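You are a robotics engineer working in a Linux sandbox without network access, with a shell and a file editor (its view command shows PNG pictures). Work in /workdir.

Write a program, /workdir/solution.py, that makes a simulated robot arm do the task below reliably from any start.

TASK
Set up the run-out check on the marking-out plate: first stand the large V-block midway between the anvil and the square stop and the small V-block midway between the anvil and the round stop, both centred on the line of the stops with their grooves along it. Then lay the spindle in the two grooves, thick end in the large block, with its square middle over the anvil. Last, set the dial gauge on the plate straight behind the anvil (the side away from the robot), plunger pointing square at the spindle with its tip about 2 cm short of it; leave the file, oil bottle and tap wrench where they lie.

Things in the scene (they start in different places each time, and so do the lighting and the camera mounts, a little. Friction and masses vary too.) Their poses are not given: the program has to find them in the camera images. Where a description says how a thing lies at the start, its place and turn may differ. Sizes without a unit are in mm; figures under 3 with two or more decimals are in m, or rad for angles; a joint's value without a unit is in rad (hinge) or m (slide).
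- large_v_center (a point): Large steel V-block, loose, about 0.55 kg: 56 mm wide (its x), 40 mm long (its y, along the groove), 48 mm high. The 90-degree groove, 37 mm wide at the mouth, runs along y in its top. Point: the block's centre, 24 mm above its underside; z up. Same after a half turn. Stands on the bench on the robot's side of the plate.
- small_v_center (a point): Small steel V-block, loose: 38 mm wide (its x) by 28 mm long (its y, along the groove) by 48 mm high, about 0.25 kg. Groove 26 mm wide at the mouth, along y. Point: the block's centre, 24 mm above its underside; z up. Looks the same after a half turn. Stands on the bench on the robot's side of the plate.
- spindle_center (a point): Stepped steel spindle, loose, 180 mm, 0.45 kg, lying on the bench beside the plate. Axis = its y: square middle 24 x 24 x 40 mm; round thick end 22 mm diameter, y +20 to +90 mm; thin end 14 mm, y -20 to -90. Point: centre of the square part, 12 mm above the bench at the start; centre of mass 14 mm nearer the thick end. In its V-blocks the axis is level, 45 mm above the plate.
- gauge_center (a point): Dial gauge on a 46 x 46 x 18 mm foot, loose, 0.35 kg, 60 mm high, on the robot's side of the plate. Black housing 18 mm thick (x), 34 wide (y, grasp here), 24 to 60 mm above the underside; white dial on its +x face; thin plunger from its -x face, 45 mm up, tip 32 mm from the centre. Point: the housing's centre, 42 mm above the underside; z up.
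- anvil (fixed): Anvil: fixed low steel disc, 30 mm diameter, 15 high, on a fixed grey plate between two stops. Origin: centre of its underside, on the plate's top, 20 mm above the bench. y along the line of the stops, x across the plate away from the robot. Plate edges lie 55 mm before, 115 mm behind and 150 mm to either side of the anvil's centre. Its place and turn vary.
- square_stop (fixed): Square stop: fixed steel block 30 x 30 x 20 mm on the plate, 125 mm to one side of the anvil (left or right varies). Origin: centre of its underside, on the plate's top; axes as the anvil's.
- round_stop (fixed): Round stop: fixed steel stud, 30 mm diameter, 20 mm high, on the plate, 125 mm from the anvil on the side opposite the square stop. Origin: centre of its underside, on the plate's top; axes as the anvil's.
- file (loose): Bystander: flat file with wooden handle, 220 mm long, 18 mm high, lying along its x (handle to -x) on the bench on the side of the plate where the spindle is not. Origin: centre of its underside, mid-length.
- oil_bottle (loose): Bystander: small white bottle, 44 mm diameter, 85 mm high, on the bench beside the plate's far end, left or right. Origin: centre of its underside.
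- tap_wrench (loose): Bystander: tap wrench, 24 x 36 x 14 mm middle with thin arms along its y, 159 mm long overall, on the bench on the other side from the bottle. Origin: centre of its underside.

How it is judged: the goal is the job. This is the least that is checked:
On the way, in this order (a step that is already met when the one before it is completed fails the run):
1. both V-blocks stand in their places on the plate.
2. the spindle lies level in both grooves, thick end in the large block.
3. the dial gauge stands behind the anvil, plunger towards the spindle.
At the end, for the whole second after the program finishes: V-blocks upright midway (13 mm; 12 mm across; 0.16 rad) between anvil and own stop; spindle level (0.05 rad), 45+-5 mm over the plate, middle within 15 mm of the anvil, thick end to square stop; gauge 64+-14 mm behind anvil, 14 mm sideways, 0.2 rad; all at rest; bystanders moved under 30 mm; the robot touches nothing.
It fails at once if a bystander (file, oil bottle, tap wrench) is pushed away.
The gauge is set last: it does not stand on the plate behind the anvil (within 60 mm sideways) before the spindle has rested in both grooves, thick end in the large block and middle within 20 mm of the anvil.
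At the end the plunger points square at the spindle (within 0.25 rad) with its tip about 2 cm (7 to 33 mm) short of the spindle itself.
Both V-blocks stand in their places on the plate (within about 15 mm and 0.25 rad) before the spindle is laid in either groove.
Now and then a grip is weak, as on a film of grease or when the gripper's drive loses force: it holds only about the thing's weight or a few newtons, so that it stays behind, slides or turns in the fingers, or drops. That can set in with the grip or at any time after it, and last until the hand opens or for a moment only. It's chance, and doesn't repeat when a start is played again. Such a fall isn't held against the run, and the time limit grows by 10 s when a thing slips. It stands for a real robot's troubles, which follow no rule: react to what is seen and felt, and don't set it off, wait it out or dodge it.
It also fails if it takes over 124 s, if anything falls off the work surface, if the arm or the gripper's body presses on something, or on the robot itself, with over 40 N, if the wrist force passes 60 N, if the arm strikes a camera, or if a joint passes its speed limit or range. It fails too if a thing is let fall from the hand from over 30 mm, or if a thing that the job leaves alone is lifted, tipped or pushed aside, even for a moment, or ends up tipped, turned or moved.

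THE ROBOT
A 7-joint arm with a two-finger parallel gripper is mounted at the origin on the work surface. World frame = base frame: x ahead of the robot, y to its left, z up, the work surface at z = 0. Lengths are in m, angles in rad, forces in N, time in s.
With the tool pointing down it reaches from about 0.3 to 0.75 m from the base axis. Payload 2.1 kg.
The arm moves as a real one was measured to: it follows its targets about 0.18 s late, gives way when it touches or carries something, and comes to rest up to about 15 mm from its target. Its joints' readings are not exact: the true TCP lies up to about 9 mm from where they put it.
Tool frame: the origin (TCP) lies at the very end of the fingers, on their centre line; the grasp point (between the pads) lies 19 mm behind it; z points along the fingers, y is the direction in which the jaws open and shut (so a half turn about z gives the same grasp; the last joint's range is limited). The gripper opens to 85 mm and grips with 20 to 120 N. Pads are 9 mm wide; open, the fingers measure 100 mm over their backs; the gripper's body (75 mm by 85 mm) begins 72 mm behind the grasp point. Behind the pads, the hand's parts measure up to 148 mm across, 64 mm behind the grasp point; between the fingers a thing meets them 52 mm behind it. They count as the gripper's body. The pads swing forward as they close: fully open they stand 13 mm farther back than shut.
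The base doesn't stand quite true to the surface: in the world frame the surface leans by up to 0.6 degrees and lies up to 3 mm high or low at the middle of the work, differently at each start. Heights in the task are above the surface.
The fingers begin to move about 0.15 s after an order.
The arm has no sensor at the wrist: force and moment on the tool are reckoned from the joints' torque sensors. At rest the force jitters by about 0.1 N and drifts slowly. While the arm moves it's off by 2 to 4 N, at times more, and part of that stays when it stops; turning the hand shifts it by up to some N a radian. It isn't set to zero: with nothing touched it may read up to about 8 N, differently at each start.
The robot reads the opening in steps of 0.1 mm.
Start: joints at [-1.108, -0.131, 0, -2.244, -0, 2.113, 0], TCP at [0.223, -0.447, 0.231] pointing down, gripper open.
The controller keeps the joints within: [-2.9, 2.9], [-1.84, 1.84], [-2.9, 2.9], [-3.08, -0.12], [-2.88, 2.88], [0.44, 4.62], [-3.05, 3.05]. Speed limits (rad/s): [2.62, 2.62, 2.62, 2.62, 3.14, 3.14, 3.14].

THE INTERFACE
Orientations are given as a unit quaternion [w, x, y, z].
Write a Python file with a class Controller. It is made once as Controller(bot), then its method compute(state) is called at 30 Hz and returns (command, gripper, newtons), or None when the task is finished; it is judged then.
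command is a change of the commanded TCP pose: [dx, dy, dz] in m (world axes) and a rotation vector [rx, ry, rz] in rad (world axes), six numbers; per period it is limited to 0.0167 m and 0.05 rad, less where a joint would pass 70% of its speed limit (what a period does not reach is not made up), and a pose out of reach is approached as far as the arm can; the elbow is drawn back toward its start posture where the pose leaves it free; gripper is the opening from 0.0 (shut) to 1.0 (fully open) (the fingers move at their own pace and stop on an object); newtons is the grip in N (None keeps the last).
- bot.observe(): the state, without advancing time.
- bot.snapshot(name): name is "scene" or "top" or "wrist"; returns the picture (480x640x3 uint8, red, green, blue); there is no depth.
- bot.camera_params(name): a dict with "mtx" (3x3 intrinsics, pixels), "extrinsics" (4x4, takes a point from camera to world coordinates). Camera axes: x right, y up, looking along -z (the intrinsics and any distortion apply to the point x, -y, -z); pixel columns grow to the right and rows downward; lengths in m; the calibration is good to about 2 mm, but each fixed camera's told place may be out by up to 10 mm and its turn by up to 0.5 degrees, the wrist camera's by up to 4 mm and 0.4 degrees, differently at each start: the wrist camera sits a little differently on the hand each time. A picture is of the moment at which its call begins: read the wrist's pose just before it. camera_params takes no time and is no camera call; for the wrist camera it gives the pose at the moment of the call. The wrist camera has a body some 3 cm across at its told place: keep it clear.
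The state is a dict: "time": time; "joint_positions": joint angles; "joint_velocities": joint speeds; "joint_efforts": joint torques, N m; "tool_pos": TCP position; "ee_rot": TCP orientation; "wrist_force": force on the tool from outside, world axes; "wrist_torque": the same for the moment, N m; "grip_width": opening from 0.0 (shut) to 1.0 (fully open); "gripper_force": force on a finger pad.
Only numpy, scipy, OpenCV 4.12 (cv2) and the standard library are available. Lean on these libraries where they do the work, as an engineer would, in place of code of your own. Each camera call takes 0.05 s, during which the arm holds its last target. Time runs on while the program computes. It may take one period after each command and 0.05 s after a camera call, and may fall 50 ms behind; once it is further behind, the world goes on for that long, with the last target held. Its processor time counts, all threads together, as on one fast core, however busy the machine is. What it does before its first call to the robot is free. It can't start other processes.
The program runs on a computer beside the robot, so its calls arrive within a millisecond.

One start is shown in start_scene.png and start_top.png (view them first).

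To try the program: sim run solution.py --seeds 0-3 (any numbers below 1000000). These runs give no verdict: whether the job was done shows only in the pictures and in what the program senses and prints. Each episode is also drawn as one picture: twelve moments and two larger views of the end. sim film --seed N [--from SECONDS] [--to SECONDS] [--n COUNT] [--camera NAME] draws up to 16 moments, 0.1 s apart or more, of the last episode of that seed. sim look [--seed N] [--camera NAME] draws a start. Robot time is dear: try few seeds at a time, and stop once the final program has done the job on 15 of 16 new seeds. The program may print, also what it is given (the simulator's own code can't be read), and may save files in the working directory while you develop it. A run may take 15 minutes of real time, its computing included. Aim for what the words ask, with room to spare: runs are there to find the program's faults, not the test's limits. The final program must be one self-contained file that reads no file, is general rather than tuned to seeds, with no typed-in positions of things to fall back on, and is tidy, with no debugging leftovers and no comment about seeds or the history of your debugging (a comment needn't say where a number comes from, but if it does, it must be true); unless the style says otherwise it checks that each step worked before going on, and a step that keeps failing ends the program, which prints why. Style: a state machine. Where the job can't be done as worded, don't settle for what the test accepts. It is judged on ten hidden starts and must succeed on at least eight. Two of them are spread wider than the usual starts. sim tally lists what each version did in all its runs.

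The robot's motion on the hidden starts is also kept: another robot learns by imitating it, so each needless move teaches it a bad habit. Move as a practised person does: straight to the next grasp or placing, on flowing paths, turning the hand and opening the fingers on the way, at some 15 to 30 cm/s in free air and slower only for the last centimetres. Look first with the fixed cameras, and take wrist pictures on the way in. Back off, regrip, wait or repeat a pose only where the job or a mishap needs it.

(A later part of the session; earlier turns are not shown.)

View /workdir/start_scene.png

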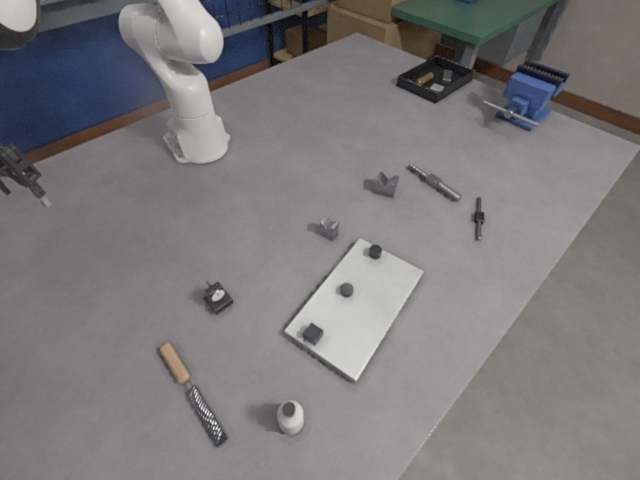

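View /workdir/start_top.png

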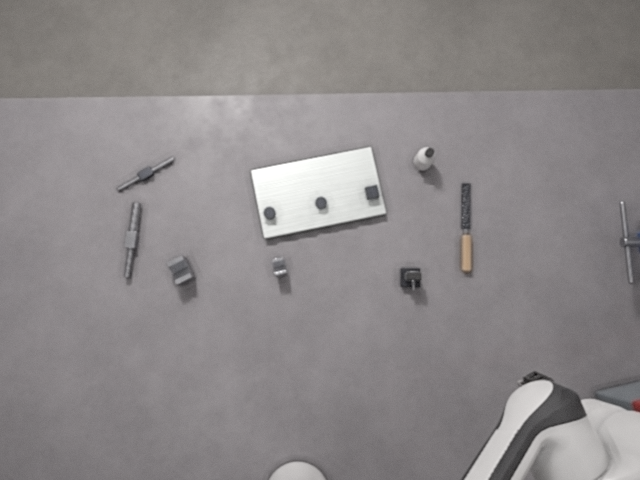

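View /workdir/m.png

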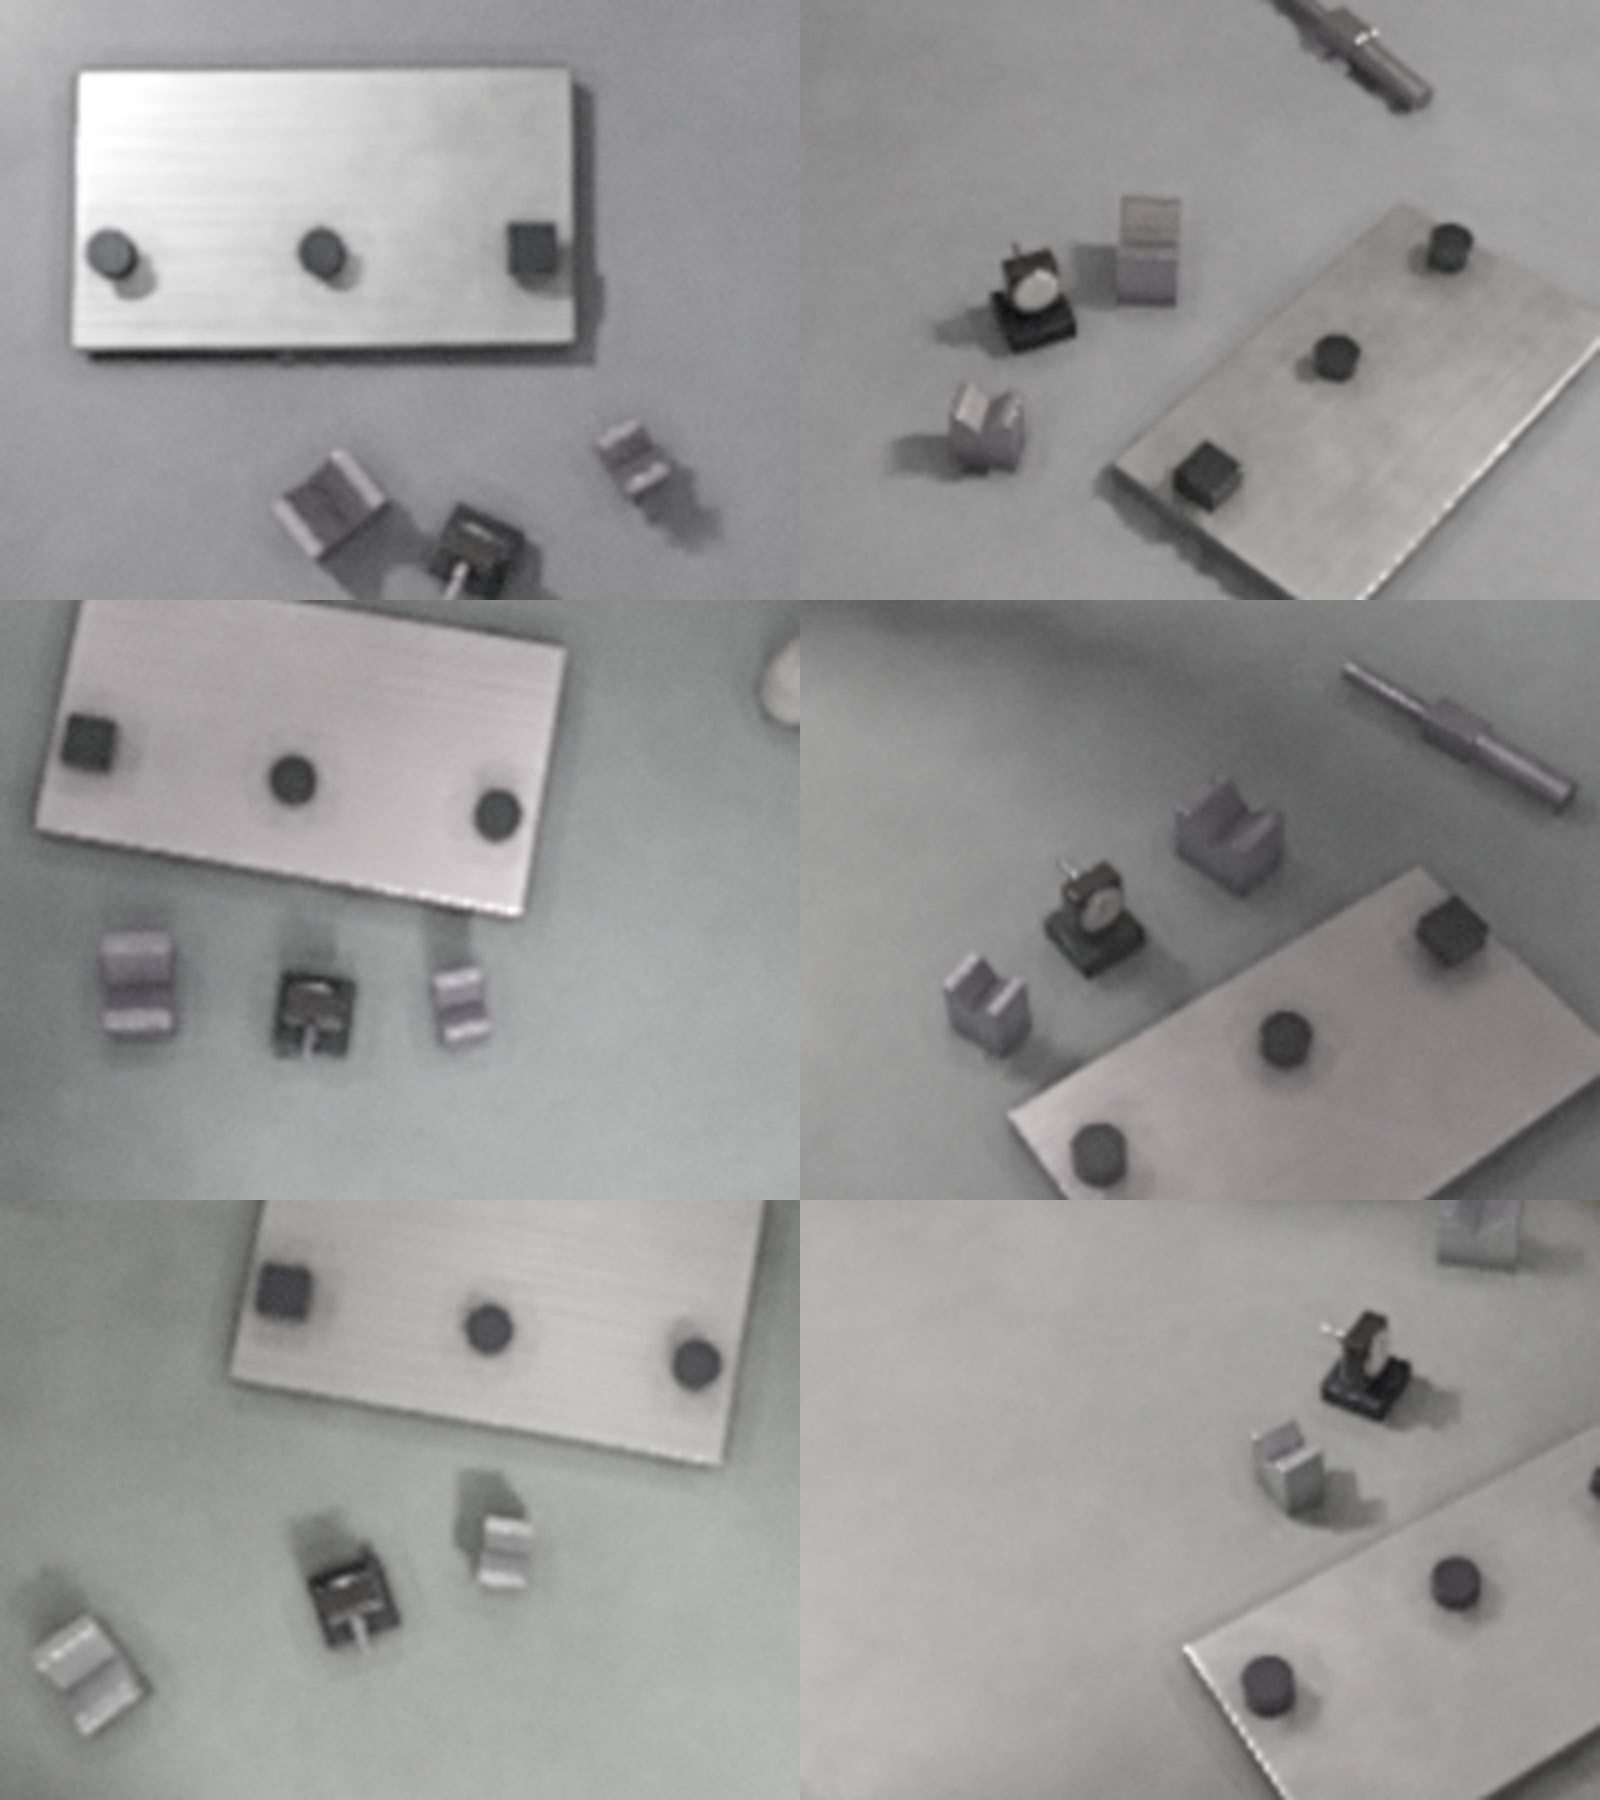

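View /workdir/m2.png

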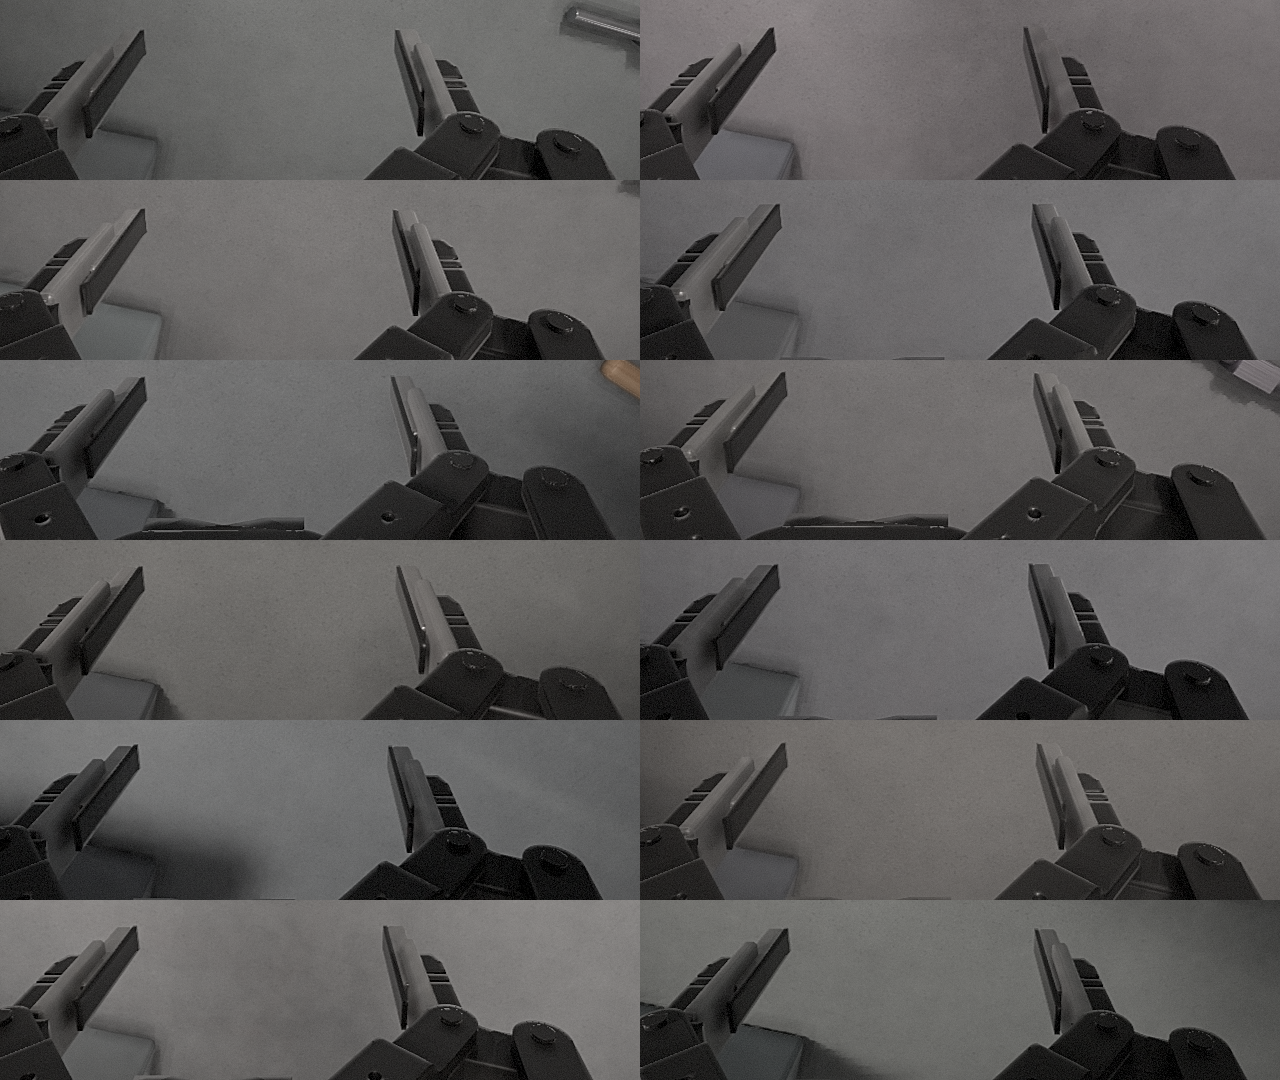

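```bash
cd /workdir; cat > p1_vision.py <<'E'
"""Set up a run-out check: two V-blocks, then the spindle, then the dial gauge.

The parts are found by matching their edge models to the pictures: first in the
fixed cameras, then closely in the wrist camera on the way in.  A state machine
picks and places them one by one and checks every grip and every placing.
Poses are 4x4 matrices; lengths are in metres unless they are marked as MM.
"""
from collections import deque
from dataclasses import dataclass, field

import cv2
import numpy as np
from scipy.ndimage import gaussian_filter1d
from scipy.spatial import ConvexHull
from scipy.spatial.transform import Rotation, Slerp

cv2.setNumThreads(1)

MM = 1e-3
UP = np.array([0.0, 0.0, 1.0])


# ---------------------------------------------------------------- poses

def pose(xyz=(0, 0, 0), rotvec=(0, 0, 0)):
    matrix = np.eye(4)
    matrix[:3, :3] = cv2.Rodrigues(np.array(rotvec, float))[0]
    matrix[:3, 3] = xyz
    return matrix


def nudged(matrix, shift=(0, 0, 0), rotvec=(0, 0, 0)):
    """The pose turned about its own origin and shifted, both in world axes."""
    result = pose(matrix[:3, 3] + shift, rotvec)
    result[:3, :3] = result[:3, :3] @ matrix[:3, :3]
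    return result


def difference(a, b):
    """The shift and the turn, six numbers, that nudge pose b onto pose a."""
    turn = Rotation.from_matrix(a[:3, :3] @ b[:3, :3].T).as_rotvec()
    return np.r_[a[:3, 3] - b[:3, 3], turn]


def apply(matrix, points):
    return points @ matrix[:3, :3].T + matrix[:3, 3]


def yaw_of(matrix):
    return np.arctan2(matrix[1, 0], matrix[0, 0])


def wrap(angle, period=2 * np.pi):
    return (angle + period / 2) % period - period / 2


inv = np.linalg.inv
norm = np.linalg.norm


# ---------------------------------------------------------------- shapes

@dataclass
class Prism:
    """An outline (mm, the two other axes in cyclic order) drawn out along an axis."""
    outline: np.ndarray
    axis: int
    span: tuple
    rounded: bool = False

    def ends(self):
        return [np.roll(np.c_[np.full(len(self.outline), end), self.outline], self.axis, 1) * MM
                for end in self.span]


def box(x, y, z):
    return Prism(np.array([(x[0], y[0]), (x[1], y[0]), (x[1], y[1]), (x[0], y[1])]), 2, z)


def cylinder(axis, span, diameter, centre=(0, 0)):
    angles = np.linspace(0, 2 * np.pi, 16, endpoint=False)
    return Prism(np.c_[np.cos(angles), np.sin(angles)] * diameter / 2 + centre, axis, span, True)


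class Shape:
    """Points along the edges of some prisms, and the convex solids that may hide them."""

    def __init__(self, prisms, solids=None, spacing=4 * MM):
        samples = []
        for prism in prisms:
            low, high = prism.ends()
            sides = np.roll(low, -1, 0) - low
            faces = np.cross(sides, high - low)
            for i, side in enumerate(sides):
                flanks = (faces[i - 1], faces[i]) if prism.rounded else None
                for start, edge, between in ((low[i], side, None), (high[i], side, None),
                                             (low[i], high[i] - low[i], flanks)):
                    count = max(1, round(norm(edge) / spacing))
                    samples += [(start + edge * (k + 0.5) / count, edge / norm(edge),
                                 *(between or (np.zeros(3), np.zeros(3)))) for k in range(count)]
        self.points, self.tangents, self.flank_a, self.flank_b = map(np.array, zip(*samples))
        self.corners = np.vstack([np.vstack(prism.ends()) for prism in prisms])
        hulls = [np.unique(ConvexHull(np.vstack(solid.ends())).equations.round(7), axis=0)
                 for solid in solids or prisms]
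        self.planes = np.vstack(hulls)
        self.first_planes = np.cumsum([0] + [len(hull) for hull in hulls[:-1]])
        self.depths = self.points @ self.planes[:, :3].T + self.planes[:, 3] + 0.1 * MM

    def visible(self, eye):
        """Indices of the edge points seen from an eye given in the shape's frame."""
        rays = eye - self.points
        on_outline = (rays * self.flank_a).sum(1) * (rays * self.flank_b).sum(1) <= 0
        index = np.flatnonzero(on_outline)
        rate = rays[index] @ self.planes[:, :3].T + 1e-12
        crossing = -self.depths[index] / rate
        enter = np.maximum.reduceat(np.where(rate < 0, crossing, 0), self.first_planes, 1)
        leave = np.minimum.reduceat(np.where(rate > 0, crossing, 1), self.first_planes, 1)
        return index[~(np.maximum(enter, 0) < leave).any(1)]


def v_block(width, length, mouth):
    def profile(*points):
        return Prism(np.array(points, float), 1, (-length / 2, length / 2))
    root = (24 - mouth / 2, 0)
    right = [(-24, width / 2), (24, width / 2), (24, mouth / 2)]
    left = [(z, -x) for z, x in right]
    return Shape([profile(*right, root, *left[::-1])],
                 [profile(*half, root, (-24, 0)) for half in (left, right)])


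def plate_shape(square_side):
    """The plate in the anvil's frame, with the square stop on the given side (+1 or -1)."""
    y = 125 * square_side
    return Shape([box((-55, 115), (-150, 150), (-20, 0)), cylinder(2, (0, 15), 30),
                  box((-15, 15), (y - 15, y + 15), (0, 20)), cylinder(2, (0, 20), 30, (0, -y))],
                 spacing=7 * MM)


LARGE_BLOCK = v_block(56, 40, 37)
SMALL_BLOCK = v_block(38, 28, 26)
SPINDLE = Shape([box((-12, 12), (-20, 20), (-12, 12)), cylinder(1, (20, 90), 22),
                 cylinder(1, (-90, -20), 14)])
GAUGE = Shape([box((-23, 23), (-23, 23), (-42, -24)), box((-9, 9), (-17, 17), (-18, 18)),
               cylinder(0, (9, 11), 30), cylinder(0, (-32, -9), 5, (0, 3))])
PLATES = {side: plate_shape(side) for side in (1, -1)}


# ---------------------------------------------------------------- vision

class View:
    """One picture, its camera, and its field of edge directions."""

    def __init__(self, image, params, blur=0.7):
        self.image = image
        self.camera = np.array(params["extrinsics"]) @ np.diag([1.0, -1.0, -1.0, 1.0])
        self.mtx = np.array(params["mtx"])
        colour = cv2.GaussianBlur(image.astype(np.float32), (0, 0), blur)
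        colour = cv2.transform(cv2.log(colour + 20), np.array(
            [[1 / 3, 1 / 3, 1 / 3], [0.7, -0.7, 0], [0.35, 0.35, -0.7]], np.float32))
        gx = cv2.Sobel(colour, -1, 1, 0, scale=1 / 8)
        gy = cv2.Sobel(colour, -1, 0, 1, scale=1 / 8)
        add = np.ones((1, 3), np.float32)
        cos2, sin2 = cv2.transform(gx * gx - gy * gy, add), cv2.transform(2 * gx * gy, add)
        # Doubled angles make an edge count whichever side is brighter; scaling by the
        # strongest neighbour makes faint edges count nearly as much as strong ones.
        energy = cv2.magnitude(cos2, sin2)
        scale = 1 / (cv2.dilate(energy, np.ones((3, 3), np.uint8)) + (0.012 / blur) ** 2)
        self.edges = cv2.merge([cos2 * scale, sin2 * scale])
        self.free = np.ones(image.shape[:2], np.uint8)
        self._blurred = {0: self.edges}

    def project(self, points):
        local = (points - self.camera[:3, 3]) @ self.camera[:3, :3]
        return (local @ self.mtx.T)[..., :2] / np.maximum(local[..., 2:], 0.01)

    def on_plane(self, pixels, height):
        rays = np.c_[pixels, np.ones(len(pixels))] @ inv(self.mtx).T @ self.camera[:3, :3].T
        return self.camera[:3, 3] + rays * (height - self.camera[2, 3]) / rays[:, 2:]

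    def pixel_size(self, point):
        return (point - self.camera[:3, 3]) @ self.camera[:3, 2] / self.mtx[0, 0]

    def cover(self, points, margin=8):
        """Leave out the part of the picture taken up by something in front."""
        hull = cv2.convexHull(self.project(points).astype(np.int32))
        cv2.fillConvexPoly(self.free, hull, 0)
        cv2.polylines(self.free, [hull], True, 0, 2 * margin)

    def outline(self, shape, where):
        """The edge points in sight: world places, pixels and unit normals in the picture."""
        index = shape.visible(apply(inv(where), self.camera[:3, 3]))
        points = apply(where, shape.points[index])
        pixels = self.project(points)
        along = self.project(points + MM * shape.tangents[index] @ where[:3, :3].T) - pixels
        length = norm(along, axis=1)
        column, row = np.clip(pixels, 0, (639, 479)).astype(int).T
        keep = ((length * self.pixel_size(where[:3, 3]) > 0.35 * MM) & (self.free[row, column] > 0)
                & (column > 1) & (column < 638) & (row > 1) & (row < 478))
        normals = along[keep, ::-1] * (1, -1) / length[keep, None]
        return points[keep], pixels[keep], normals

    def response(self, pixels, normals, blur=0):
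        """How well the picture's edges at pixels (points, trials, 2) fit the points' normals."""
        if blur not in self._blurred:
            self._blurred[blur] = cv2.GaussianBlur(self.edges, (0, 0), blur)
        found = cv2.remap(self._blurred[blur], pixels.astype(np.float32), None, cv2.INTER_LINEAR)
        nx, ny = normals.T.astype(np.float32)[:, :, None]
        return found[..., 0] * (nx * nx - ny * ny) + found[..., 1] * (2 * nx * ny)

    def score(self, shape, where):
        _, pixels, normals = self.outline(shape, where)
        if len(pixels) < MIN_POINTS:
            return 0.0
        trials = pixels[:, None] + normals[:, None] * np.array([-0.7, 0, 0.7])[:, None]
        return float(self.response(trials, normals).max(1).mean())

    def search(self, shape, guesses, reach, step, axes=np.eye(3)[:2]):
        """Slide each guessed pose over a grid; returns (score, pose) pairs, best first."""
        ticks = np.arange(-round(reach / step), round(reach / step) + 1) * step
        grid = np.stack(np.meshgrid(ticks, ticks), -1).reshape(-1, 2)
        spread = step / self.pixel_size(guesses[0][:3, 3])
        blur = 0 if spread < 1.5 else round(spread / 2)
        results = []
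        for guess in guesses:
            points, pixels, normals = self.outline(shape, guess)
            if len(points) < MIN_POINTS:
                results.append((0.0, guess))
                continue
            slopes = (self.project(points[:, None] + MM * axes) - pixels[:, None]) / MM
            trials = grid.astype(np.float32) @ slopes.astype(np.float32)
            trials += pixels[:, None].astype(np.float32)
            scores = self.response(trials, normals, blur).mean(0)
            best = scores.argmax()
            results.append((float(scores[best]), nudged(guess, grid[best] @ axes)))
        return sorted(results, key=lambda result: -result[0])

    def refine(self, shape, where, leeway, axes=np.eye(3), windows=(3, 2, 1.5, 1)):
        """Pull the model's edges onto the picture's; leeway is the doubt in x, y, z and the turns."""
        moves = np.kron(np.eye(2), axes) * np.array(leeway)[:, None]
        total = np.zeros(6)
        for window in windows:
            points, pixels, normals = self.outline(shape, where)
            if len(points) < MIN_POINTS:
                break
            offsets = np.linspace(-2.5, 2.5, 21) * window
            fit = self.response(pixels[:, None] + normals[:, None] * offsets[:, None], normals)
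            fit = np.maximum(fit, 0) ** 2 * np.exp(-0.5 * (offsets / window) ** 2)
            peak = offsets[fit.argmax(1)]
            near = fit * (abs(offsets - peak[:, None]) < 1.6)
            error = near @ offsets / (near.sum(1) + 1e-9)
            weight = fit.max(1)
            motion = moves[:, :3] + np.cross(moves[:, 3:], (points - where[:3, 3])[:, None])
            shifts = (self.project(points[:, None] + 0.01 * motion) - pixels[:, None]) / 0.01
            jacobian = (shifts * normals[:, None]).sum(2)
            weighted = jacobian.T * weight / 4
            change = np.linalg.solve(weighted @ jacobian + np.eye(6), weighted @ error - total)
            total += change
            where = nudged(where, *np.split(change @ moves, 2))
        return self.score(shape, where), where


MIN_POINTS = 20
FLAT = (0.01, 0.01, 0, 0, 0, 0.2)


def turned(where, angles, axis=UP):
    return [nudged(where, rotvec=angle * axis) for angle in angles]
E
cat > p2_survey.py <<'E'


PLATE_TOP = 20 * MM
WORK_AREA = np.array([(0.22, -0.52), (0.80, -0.52), (0.80, 0.52), (0.22, 0.52)])


def peaks(view, strength, height, count, apart):
    """World places of the highest local maxima of a map, within the work area."""
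    rows, columns = np.nonzero(strength >= cv2.dilate(strength, np.ones((apart, apart), np.uint8)))
    places = view.on_plane(np.c_[columns, rows], height)
    inside = ((places[:, :2] > WORK_AREA[0]) & (places[:, :2] < WORK_AREA[2])).all(1)
    values = strength[rows, columns] * inside * view.free[rows, columns]
    order = np.argsort(-values)[:count]
    return places[order[values[order] > 0.1 * values.max()]]


def find_plate(top, scene):
    """The anvil's pose and the square stop's side; aligns the scene camera with the top one."""
    grey = cv2.cvtColor(top.image, cv2.COLOR_RGB2GRAY)
    disc = cv2.getStructuringElement(cv2.MORPH_ELLIPSE, (21, 21))
    dark = cv2.GaussianBlur(cv2.morphologyEx(grey, cv2.MORPH_BLACKHAT, disc).astype(np.float32),
                            (0, 0), 3)
    spots = peaks(top, dark, PLATE_TOP + 15 * MM, 16, 15)
    fits = []
    for a in spots:
        for b in spots:
            middle, line = (a + b) / 2, b - a
            if (line[1] > 0 and abs(norm(line) - 0.25) < 0.015
                    and norm(spots - middle, axis=1).min() < 0.012):
                guess = pose((*middle[:2], PLATE_TOP), UP * np.arctan2(-line[0], line[1]))
                _, guess = top.search(PLATES[1], turned(guess, (-0.02, 0, 0.02)), 6 * MM, 2 * MM)[0]
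                fits.append(top.refine(PLATES[1], guess, FLAT, windows=(1.5, 1, 1)))
    if not fits:
        return None
    _, anvil = max(fits, key=lambda fit: fit[0])
    _, seen = scene.search(PLATES[1], turned(anvil, (-0.015, 0, 0.015)), 36 * MM, 3 * MM)[0]
    _, seen = scene.refine(PLATES[1], seen, FLAT, windows=(1.5, 1, 1))
    scene.camera = anvil @ inv(seen) @ scene.camera
    votes = {side: top.score(shape, anvil) + scene.score(shape, anvil)
             for side, shape in PLATES.items()}
    return anvil, max(votes, key=votes.get), votes


def busy_spots(view, height, count):
    """Places where the picture has many edges, as it has on any loose thing."""
    busy = cv2.GaussianBlur(cv2.magnitude(*cv2.split(view.edges)) * view.free, (0, 0), 5)
    return peaks(view, busy, height, count, 11)


def candidates(views, shape, guesses, keep=5):
    """Poses near the guesses that fit the first view, ranked by their fit in all views."""
    first = views[0]
    coarse = []
    for group in guesses:
        coarse += first.search(shape, group, 21 * MM, 3.5 * MM)[:3]
    coarse.sort(key=lambda fit: -fit[0])
    fits = []
    for _, where in coarse[:3 * keep]:
        score, where = first.refine(shape, where, FLAT, windows=(1, 0.8, 0.8))
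        scores = [score]
        for view in views[1:]:
            _, near = view.search(shape, [where], 9 * MM, 1.5 * MM)[0]
            scores.append(view.score(shape, near))
        fits.append((np.mean(scores), where))
    return sorted(fits, key=lambda fit: -fit[0])
E
cat > t_survey.py <<'E'
import pickle,time,sys
exec(open('p1_vision.py').read()+open('p2_survey.py').read())
def draw(img,v,sh,w,c,k):
    for p in v.outline(sh,w)[1]: cv2.circle(img,tuple(((p+.5)*k).astype(int)),1,c,-1)
for s in range(30):
    d=pickle.load(open(f'data/s{s}.pkl','rb'))
    t=time.process_time()
    top,scene=View(*d['top']),View(*d['scene'])
    an,side,votes=find_plate(top,scene)
    top.cover(apply(an,PLATES[side].corners),3)
    spots=busy_spots(top,.03,24)
    t1=time.process_time()
    out=f'{s} side {side} {votes[1]-votes[-1]:.3f} {votes[side]:.2f} n{len(spots)}'
    I=[cv2.resize(v.image[...,::-1],None,fx=2,fy=2) for v in (top,scene)]
    for nm,sh,h,per,n,c in (('L',LARGE_BLOCK,.024,np.pi,16,(0,0,255)),('S',SMALL_BLOCK,.024,np.pi,12,(0,255,0)),('P',SPINDLE,.012,2*np.pi,48,(255,0,0)),('G',GAUGE,.042,2*np.pi,24,(0,255,255))):
        f=candidates([top,scene],sh,[turned(pose((*p[:2],h)),np.arange(n)*per/n) for p in spots])
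        b=f[0][1]
        far=[x for x,w in f if norm((w-b)[:2,3])>.03]
        rot=[x for x,w in f if norm((w-b)[:2,3])<.03 and abs(wrap(yaw_of(w)-yaw_of(b),per))>.4]
        out+=f' | {nm} {f[0][0]:.2f} far {max(far+[0]):.2f} rot {max(rot+[0]):.2f} ({b[0,3]:.2f},{b[1,3]:.2f},{wrap(yaw_of(b),per):.2f})'
        for im,v in zip(I,(top,scene)): draw(im,v,sh,b,c,2)
    print(out,f'{t1-t:.2f} {time.process_time()-t1:.2f}')
    cv2.imwrite(f'data/o{s}.png',np.hstack(I))
E
OMP_NUM_THREADS=1 python3 t_survey.py
```

```text
0 side -1 -0.083 1.48 n24 | L 0.55 far 0.39 rot 0.00 (0.52,0.03,-0.39) | S 0.47 far 0.40 rot 0.00 (0.39,0.20,0.31) | P 0.52 far 0.39 rot 0.39 (0.67,-0.26,-1.84) | G 0.49 far 0.36 rot 0.36 (0.39,-0.23,0.18) 0.06 1.35
1 side 1 0.088 1.45 n24 | L 0.59 far 0.33 rot 0.00 (0.36,-0.23,0.22) | S 0.40 far 0.35 rot 0.00 (0.37,0.21,0.27) | P 0.43 far 0.42 rot 0.38 (0.54,-0.25,-1.32) | G 0.47 far 0.41 rot 0.40 (0.52,0.10,-0.32) 0.05 1.34
2 side -1 -0.100 1.47 n24 | L 0.50 far 0.29 rot 0.00 (0.57,-0.13,0.21) | S 0.46 far 0.34 rot 0.00 (0.45,0.11,-0.04) | P 0.39 far 0.39 rot 0.38 (0.50,0.36,-1.45) | G 0.39 far 0.36 rot 0.26 (0.42,0.19,-0.32) 0.03 1.39
3 side -1 -0.082 1.37 n24 | L 0.54 far 0.31 rot 0.31 (0.47,0.08,-0.90) | S 0.47 far 0.39 rot 0.32 (0.50,-0.10,0.53) | P 0.48 far 0.45 rot 0.47 (0.57,0.02,0.02) | G 0.43 far 0.42 rot 0.28 (0.45,-0.01,-0.46) 0.03 1.31
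4 side 1 0.111 1.40 n24 | L 0.50 far 0.32 rot 0.30 (0.54,0.05,0.02) | S 0.50 far 0.38 rot 0.33 (0.53,-0.14,0.24) | P 0.37 far 0.35 rot 0.00 (0.69,-0.43,1.43) | G 0.45 far 0.36 rot 0.39 (0.52,-0.05,-0.18) 0.04 1.40
5 side -1 -0.069 1.44 n24 | L 0.34 far 0.29 rot 0.00 (0.47,-0.07,-0.38) | S 0.47 far 0.34 rot 0.00 (0.53,-0.14,-0.02) | P 0.44 far 0.42 rot 0.36 (0.69,-0.18,1.45) | G 0.40 far 0.32 rot 0.30 (0.45,0.16,0.28) 0.04 1.44
6 side -1 -0.094 1.47 n24 | L 0.59 far 0.33 rot 0.00 (0.55,-0.25,-0.15) | S 0.45 far 0.34 rot 0.00 (0.45,-0.09,0.04) | P 0.48 far 0.41 rot 0.42 (0.64,-0.17,-1.69) | G 0.46 far 0.36 rot 0.40 (0.51,0.06,-0.31) 0.04 1.37
7 side 1 0.087 1.38 n24 | L 0.54 far 0.33 rot 0.00 (0.40,0.12,0.08) | S 0.49 far 0.37 rot 0.26 (0.42,-0.15,-0.22) | P 0.44 far 0.43 rot 0.41 (0.56,0.14,-0.05) | G 0.44 far 0.40 rot 0.36 (0.35,0.26,0.05) 0.05 1.36
8 side -1 -0.090 1.47 n24 | L 0.48 far 0.32 rot 0.28 (0.48,-0.22,0.40) | S 0.40 far 0.36 rot 0.00 (0.47,0.00,-0.78) | P 0.39 far 0.37 rot 0.38 (0.70,-0.33,0.02) | G 0.46 far 0.36 rot 0.00 (0.44,0.25,0.06) 0.04 1.34
9 side -1 -0.076 1.46 n24 | L 0.58 far 0.36 rot 0.00 (0.53,-0.04,-0.17) | S 0.47 far 0.41 rot 0.38 (0.52,0.16,0.50) | P 0.43 far 0.37 rot 0.41 (0.70,-0.16,1.59) | G 0.45 far 0.33 rot 0.31 (0.46,-0.12,0.44) 0.04 1.34
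10 side 1 0.096 1.34 n24 | L 0.51 far 0.30 rot 0.00 (0.47,0.11,0.37) | S 0.48 far 0.30 rot 0.32 (0.41,-0.19,-0.07) | P 0.47 far 0.35 rot 0.41 (0.51,-0.34,-1.86) | G 0.33 far 0.30 rot 0.30 (0.48,0.11,0.29) 0.04 1.40
11 side 1 0.094 1.47 n24 | L 0.44 far 0.34 rot 0.00 (0.39,0.19,0.60) | S 0.43 far 0.37 rot 0.00 (0.46,-0.05,-0.03) | P 0.42 far 0.37 rot 0.00 (0.50,-0.37,1.85) | G 0.49 far 0.36 rot 0.46 (0.43,0.05,0.32) 0.04 1.32
12 side 1 0.099 1.49 n24 | L 0.49 far 0.34 rot 0.00 (0.44,0.22,0.51) | S 0.44 far 0.31 rot 0.00 (0.50,-0.25,-0.79) | P 0.43 far 0.35 rot 0.41 (0.54,-0.31,-1.31) | G 0.44 far 0.34 rot 0.35 (0.43,0.09,-0.06) 0.04 1.36
13 side 1 0.108 1.49 n24 | L 0.55 far 0.34 rot 0.30 (0.49,-0.06,-0.36) | S 0.47 far 0.38 rot 0.34 (0.42,-0.12,0.22) | P 0.38 far 0.35 rot 0.36 (0.50,-0.34,1.69) | G 0.39 far 0.28 rot 0.37 (0.49,-0.05,-0.30) 0.05 1.34
14 side 1 0.077 1.42 n24 | L 0.54 far 0.32 rot 0.00 (0.51,-0.20,0.12) | S 0.48 far 0.39 rot 0.36 (0.50,-0.01,-0.25) | P 0.39 far 0.36 rot 0.38 (0.52,-0.29,1.43) | G 0.42 far 0.35 rot 0.31 (0.51,0.23,-0.29) 0.04 1.31
15 side 1 0.099 1.43 n24 | L 0.50 far 0.34 rot 0.27 (0.53,-0.02,0.13) | S 0.44 far 0.37 rot 0.00 (0.48,0.24,0.29) | P 0.39 far 0.39 rot 0.37 (0.49,0.35,1.31) | G 0.33 far 0.31 rot 0.31 (0.47,0.25,0.32) 0.04 1.39
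16 side 1 0.095 1.44 n24 | L 0.53 far 0.34 rot 0.28 (0.47,-0.18,0.22) | S 0.43 far 0.38 rot 0.00 (0.43,0.20,0.23) | P 0.40 far 0.32 rot 0.35 (0.72,0.09,-1.58) | G 0.47 far 0.41 rot 0.40 (0.46,0.02,0.17) 0.04 1.39
17 side 1 0.104 1.45 n24 | L 0.56 far 0.29 rot 0.00 (0.41,0.04,-0.26) | S 0.45 far 0.37 rot 0.32 (0.43,-0.14,-0.01) | P 0.52 far 0.37 rot 0.16 (0.68,-0.13,-1.64) | G 0.39 far 0.33 rot 0.31 (0.41,0.04,-0.24) 0.05 1.45
18 side 1 0.109 1.47 n24 | L 0.46 far 0.35 rot 0.31 (0.47,0.10,0.04) | S 0.45 far 0.40 rot 0.31 (0.41,0.19,0.23) | P 0.36 far 0.35 rot 0.35 (0.72,-0.33,-3.13) | G 0.48 far 0.33 rot 0.44 (0.50,-0.14,0.07) 0.05 1.39
19 side 1 0.109 1.47 n24 | L 0.53 far 0.31 rot 0.00 (0.44,0.17,-0.63) | S 0.45 far 0.39 rot 0.00 (0.47,-0.15,0.34) | P 0.48 far 0.45 rot 0.39 (0.58,-0.40,-1.29) | G 0.45 far 0.37 rot 0.29 (0.53,0.10,-0.05) 0.04 1.52
20 side -1 -0.095 1.56 n24 | L 0.46 far 0.35 rot 0.25 (0.53,-0.04,-0.33) | S 0.42 far 0.40 rot 0.00 (0.35,0.22,0.53) | P 0.40 far 0.40 rot 0.35 (0.64,-0.04,0.08) | G 0.40 far 0.32 rot 0.38 (0.54,-0.05,-0.29) 0.04 1.46
21 side -1 -0.057 1.38 n24 | L 0.52 far 0.35 rot 0.00 (0.42,0.28,0.14) | S 0.46 far 0.34 rot 0.37 (0.43,-0.03,-0.01) | P 0.45 far 0.44 rot 0.08 (0.55,0.05,3.09) | G 0.42 far 0.41 rot 0.35 (0.44,0.07,-0.14) 0.05 1.38
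22 side 1 0.095 1.42 n24 | L 0.48 far 0.31 rot 0.00 (0.43,0.23,0.42) | S 0.52 far 0.33 rot 0.32 (0.44,-0.03,-0.20) | P 0.43 far 0.36 rot 0.37 (0.58,0.08,-3.01) | G 0.44 far 0.33 rot 0.24 (0.43,-0.15,0.28) 0.04 1.45
23 side 1 0.094 1.49 n24 | L 0.57 far 0.34 rot 0.00 (0.47,-0.04,-0.75) | S 0.44 far 0.38 rot 0.33 (0.38,-0.25,0.53) | P 0.49 far 0.45 rot 0.39 (0.56,0.00,3.02) | G 0.44 far 0.42 rot 0.31 (0.45,0.22,0.20) 0.04 1.35
24 side -1 -0.081 1.47 n24 | L 0.36 far 0.30 rot 0.00 (0.49,-0.03,0.37) | S 0.45 far 0.29 rot 0.23 (0.46,0.12,-0.76) | P 0.40 far 0.36 rot 0.40 (0.71,-0.32,0.38) | G 0.47 far 0.31 rot 0.38 (0.45,-0.24,-0.02) 0.04 1.40
25 side -1 -0.071 1.36 n24 | L 0.51 far 0.37 rot 0.00 (0.47,0.10,-0.24) | S 0.43 far 0.38 rot 0.00 (0.54,0.17,0.26) | P 0.49 far 0.45 rot 0.43 (0.63,-0.10,3.11) | G 0.47 far 0.41 rot 0.28 (0.46,-0.21,-0.25) 0.04 1.29
26 side 1 0.090 1.44 n24 | L 0.53 far 0.31 rot 0.33 (0.45,-0.14,-0.41) | S 0.44 far 0.39 rot 0.29 (0.44,0.23,0.20) | P 0.38 far 0.35 rot 0.37 (0.47,0.33,1.33) | G 0.45 far 0.37 rot 0.39 (0.43,0.04,0.04) 0.04 1.39
27 side 1 0.051 1.24 n24 | L 0.44 far 0.30 rot 0.29 (0.50,0.18,0.25) | S 0.47 far 0.34 rot 0.36 (0.47,-0.24,0.03) | P 0.45 far 0.42 rot 0.42 (0.57,-0.36,-1.96) | G 0.37 far 0.31 rot 0.27 (0.44,-0.00,0.48) 0.04 1.45
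28 side 1 0.100 1.47 n24 | L 0.56 far 0.38 rot 0.00 (0.51,0.04,-0.58) | S 0.49 far 0.39 rot 0.34 (0.51,-0.12,-0.05) | P 0.46 far 0.40 rot 0.40 (0.62,-0.07,-0.14) | G 0.43 far 0.43 rot 0.33 (0.49,0.27,0.52) 0.04 1.45
29 side 1 0.099 1.46 n24 | L 0.55 far 0.34 rot 0.00 (0.43,0.05,0.12) | S 0.42 far 0.41 rot 0.28 (0.44,0.04,0.05) | P 0.54 far 0.36 rot 0.51 (0.57,-0.14,1.53) | G 0.47 far 0.43 rot 0.27 (0.40,-0.21,-0.23) 0.05 1.44
```

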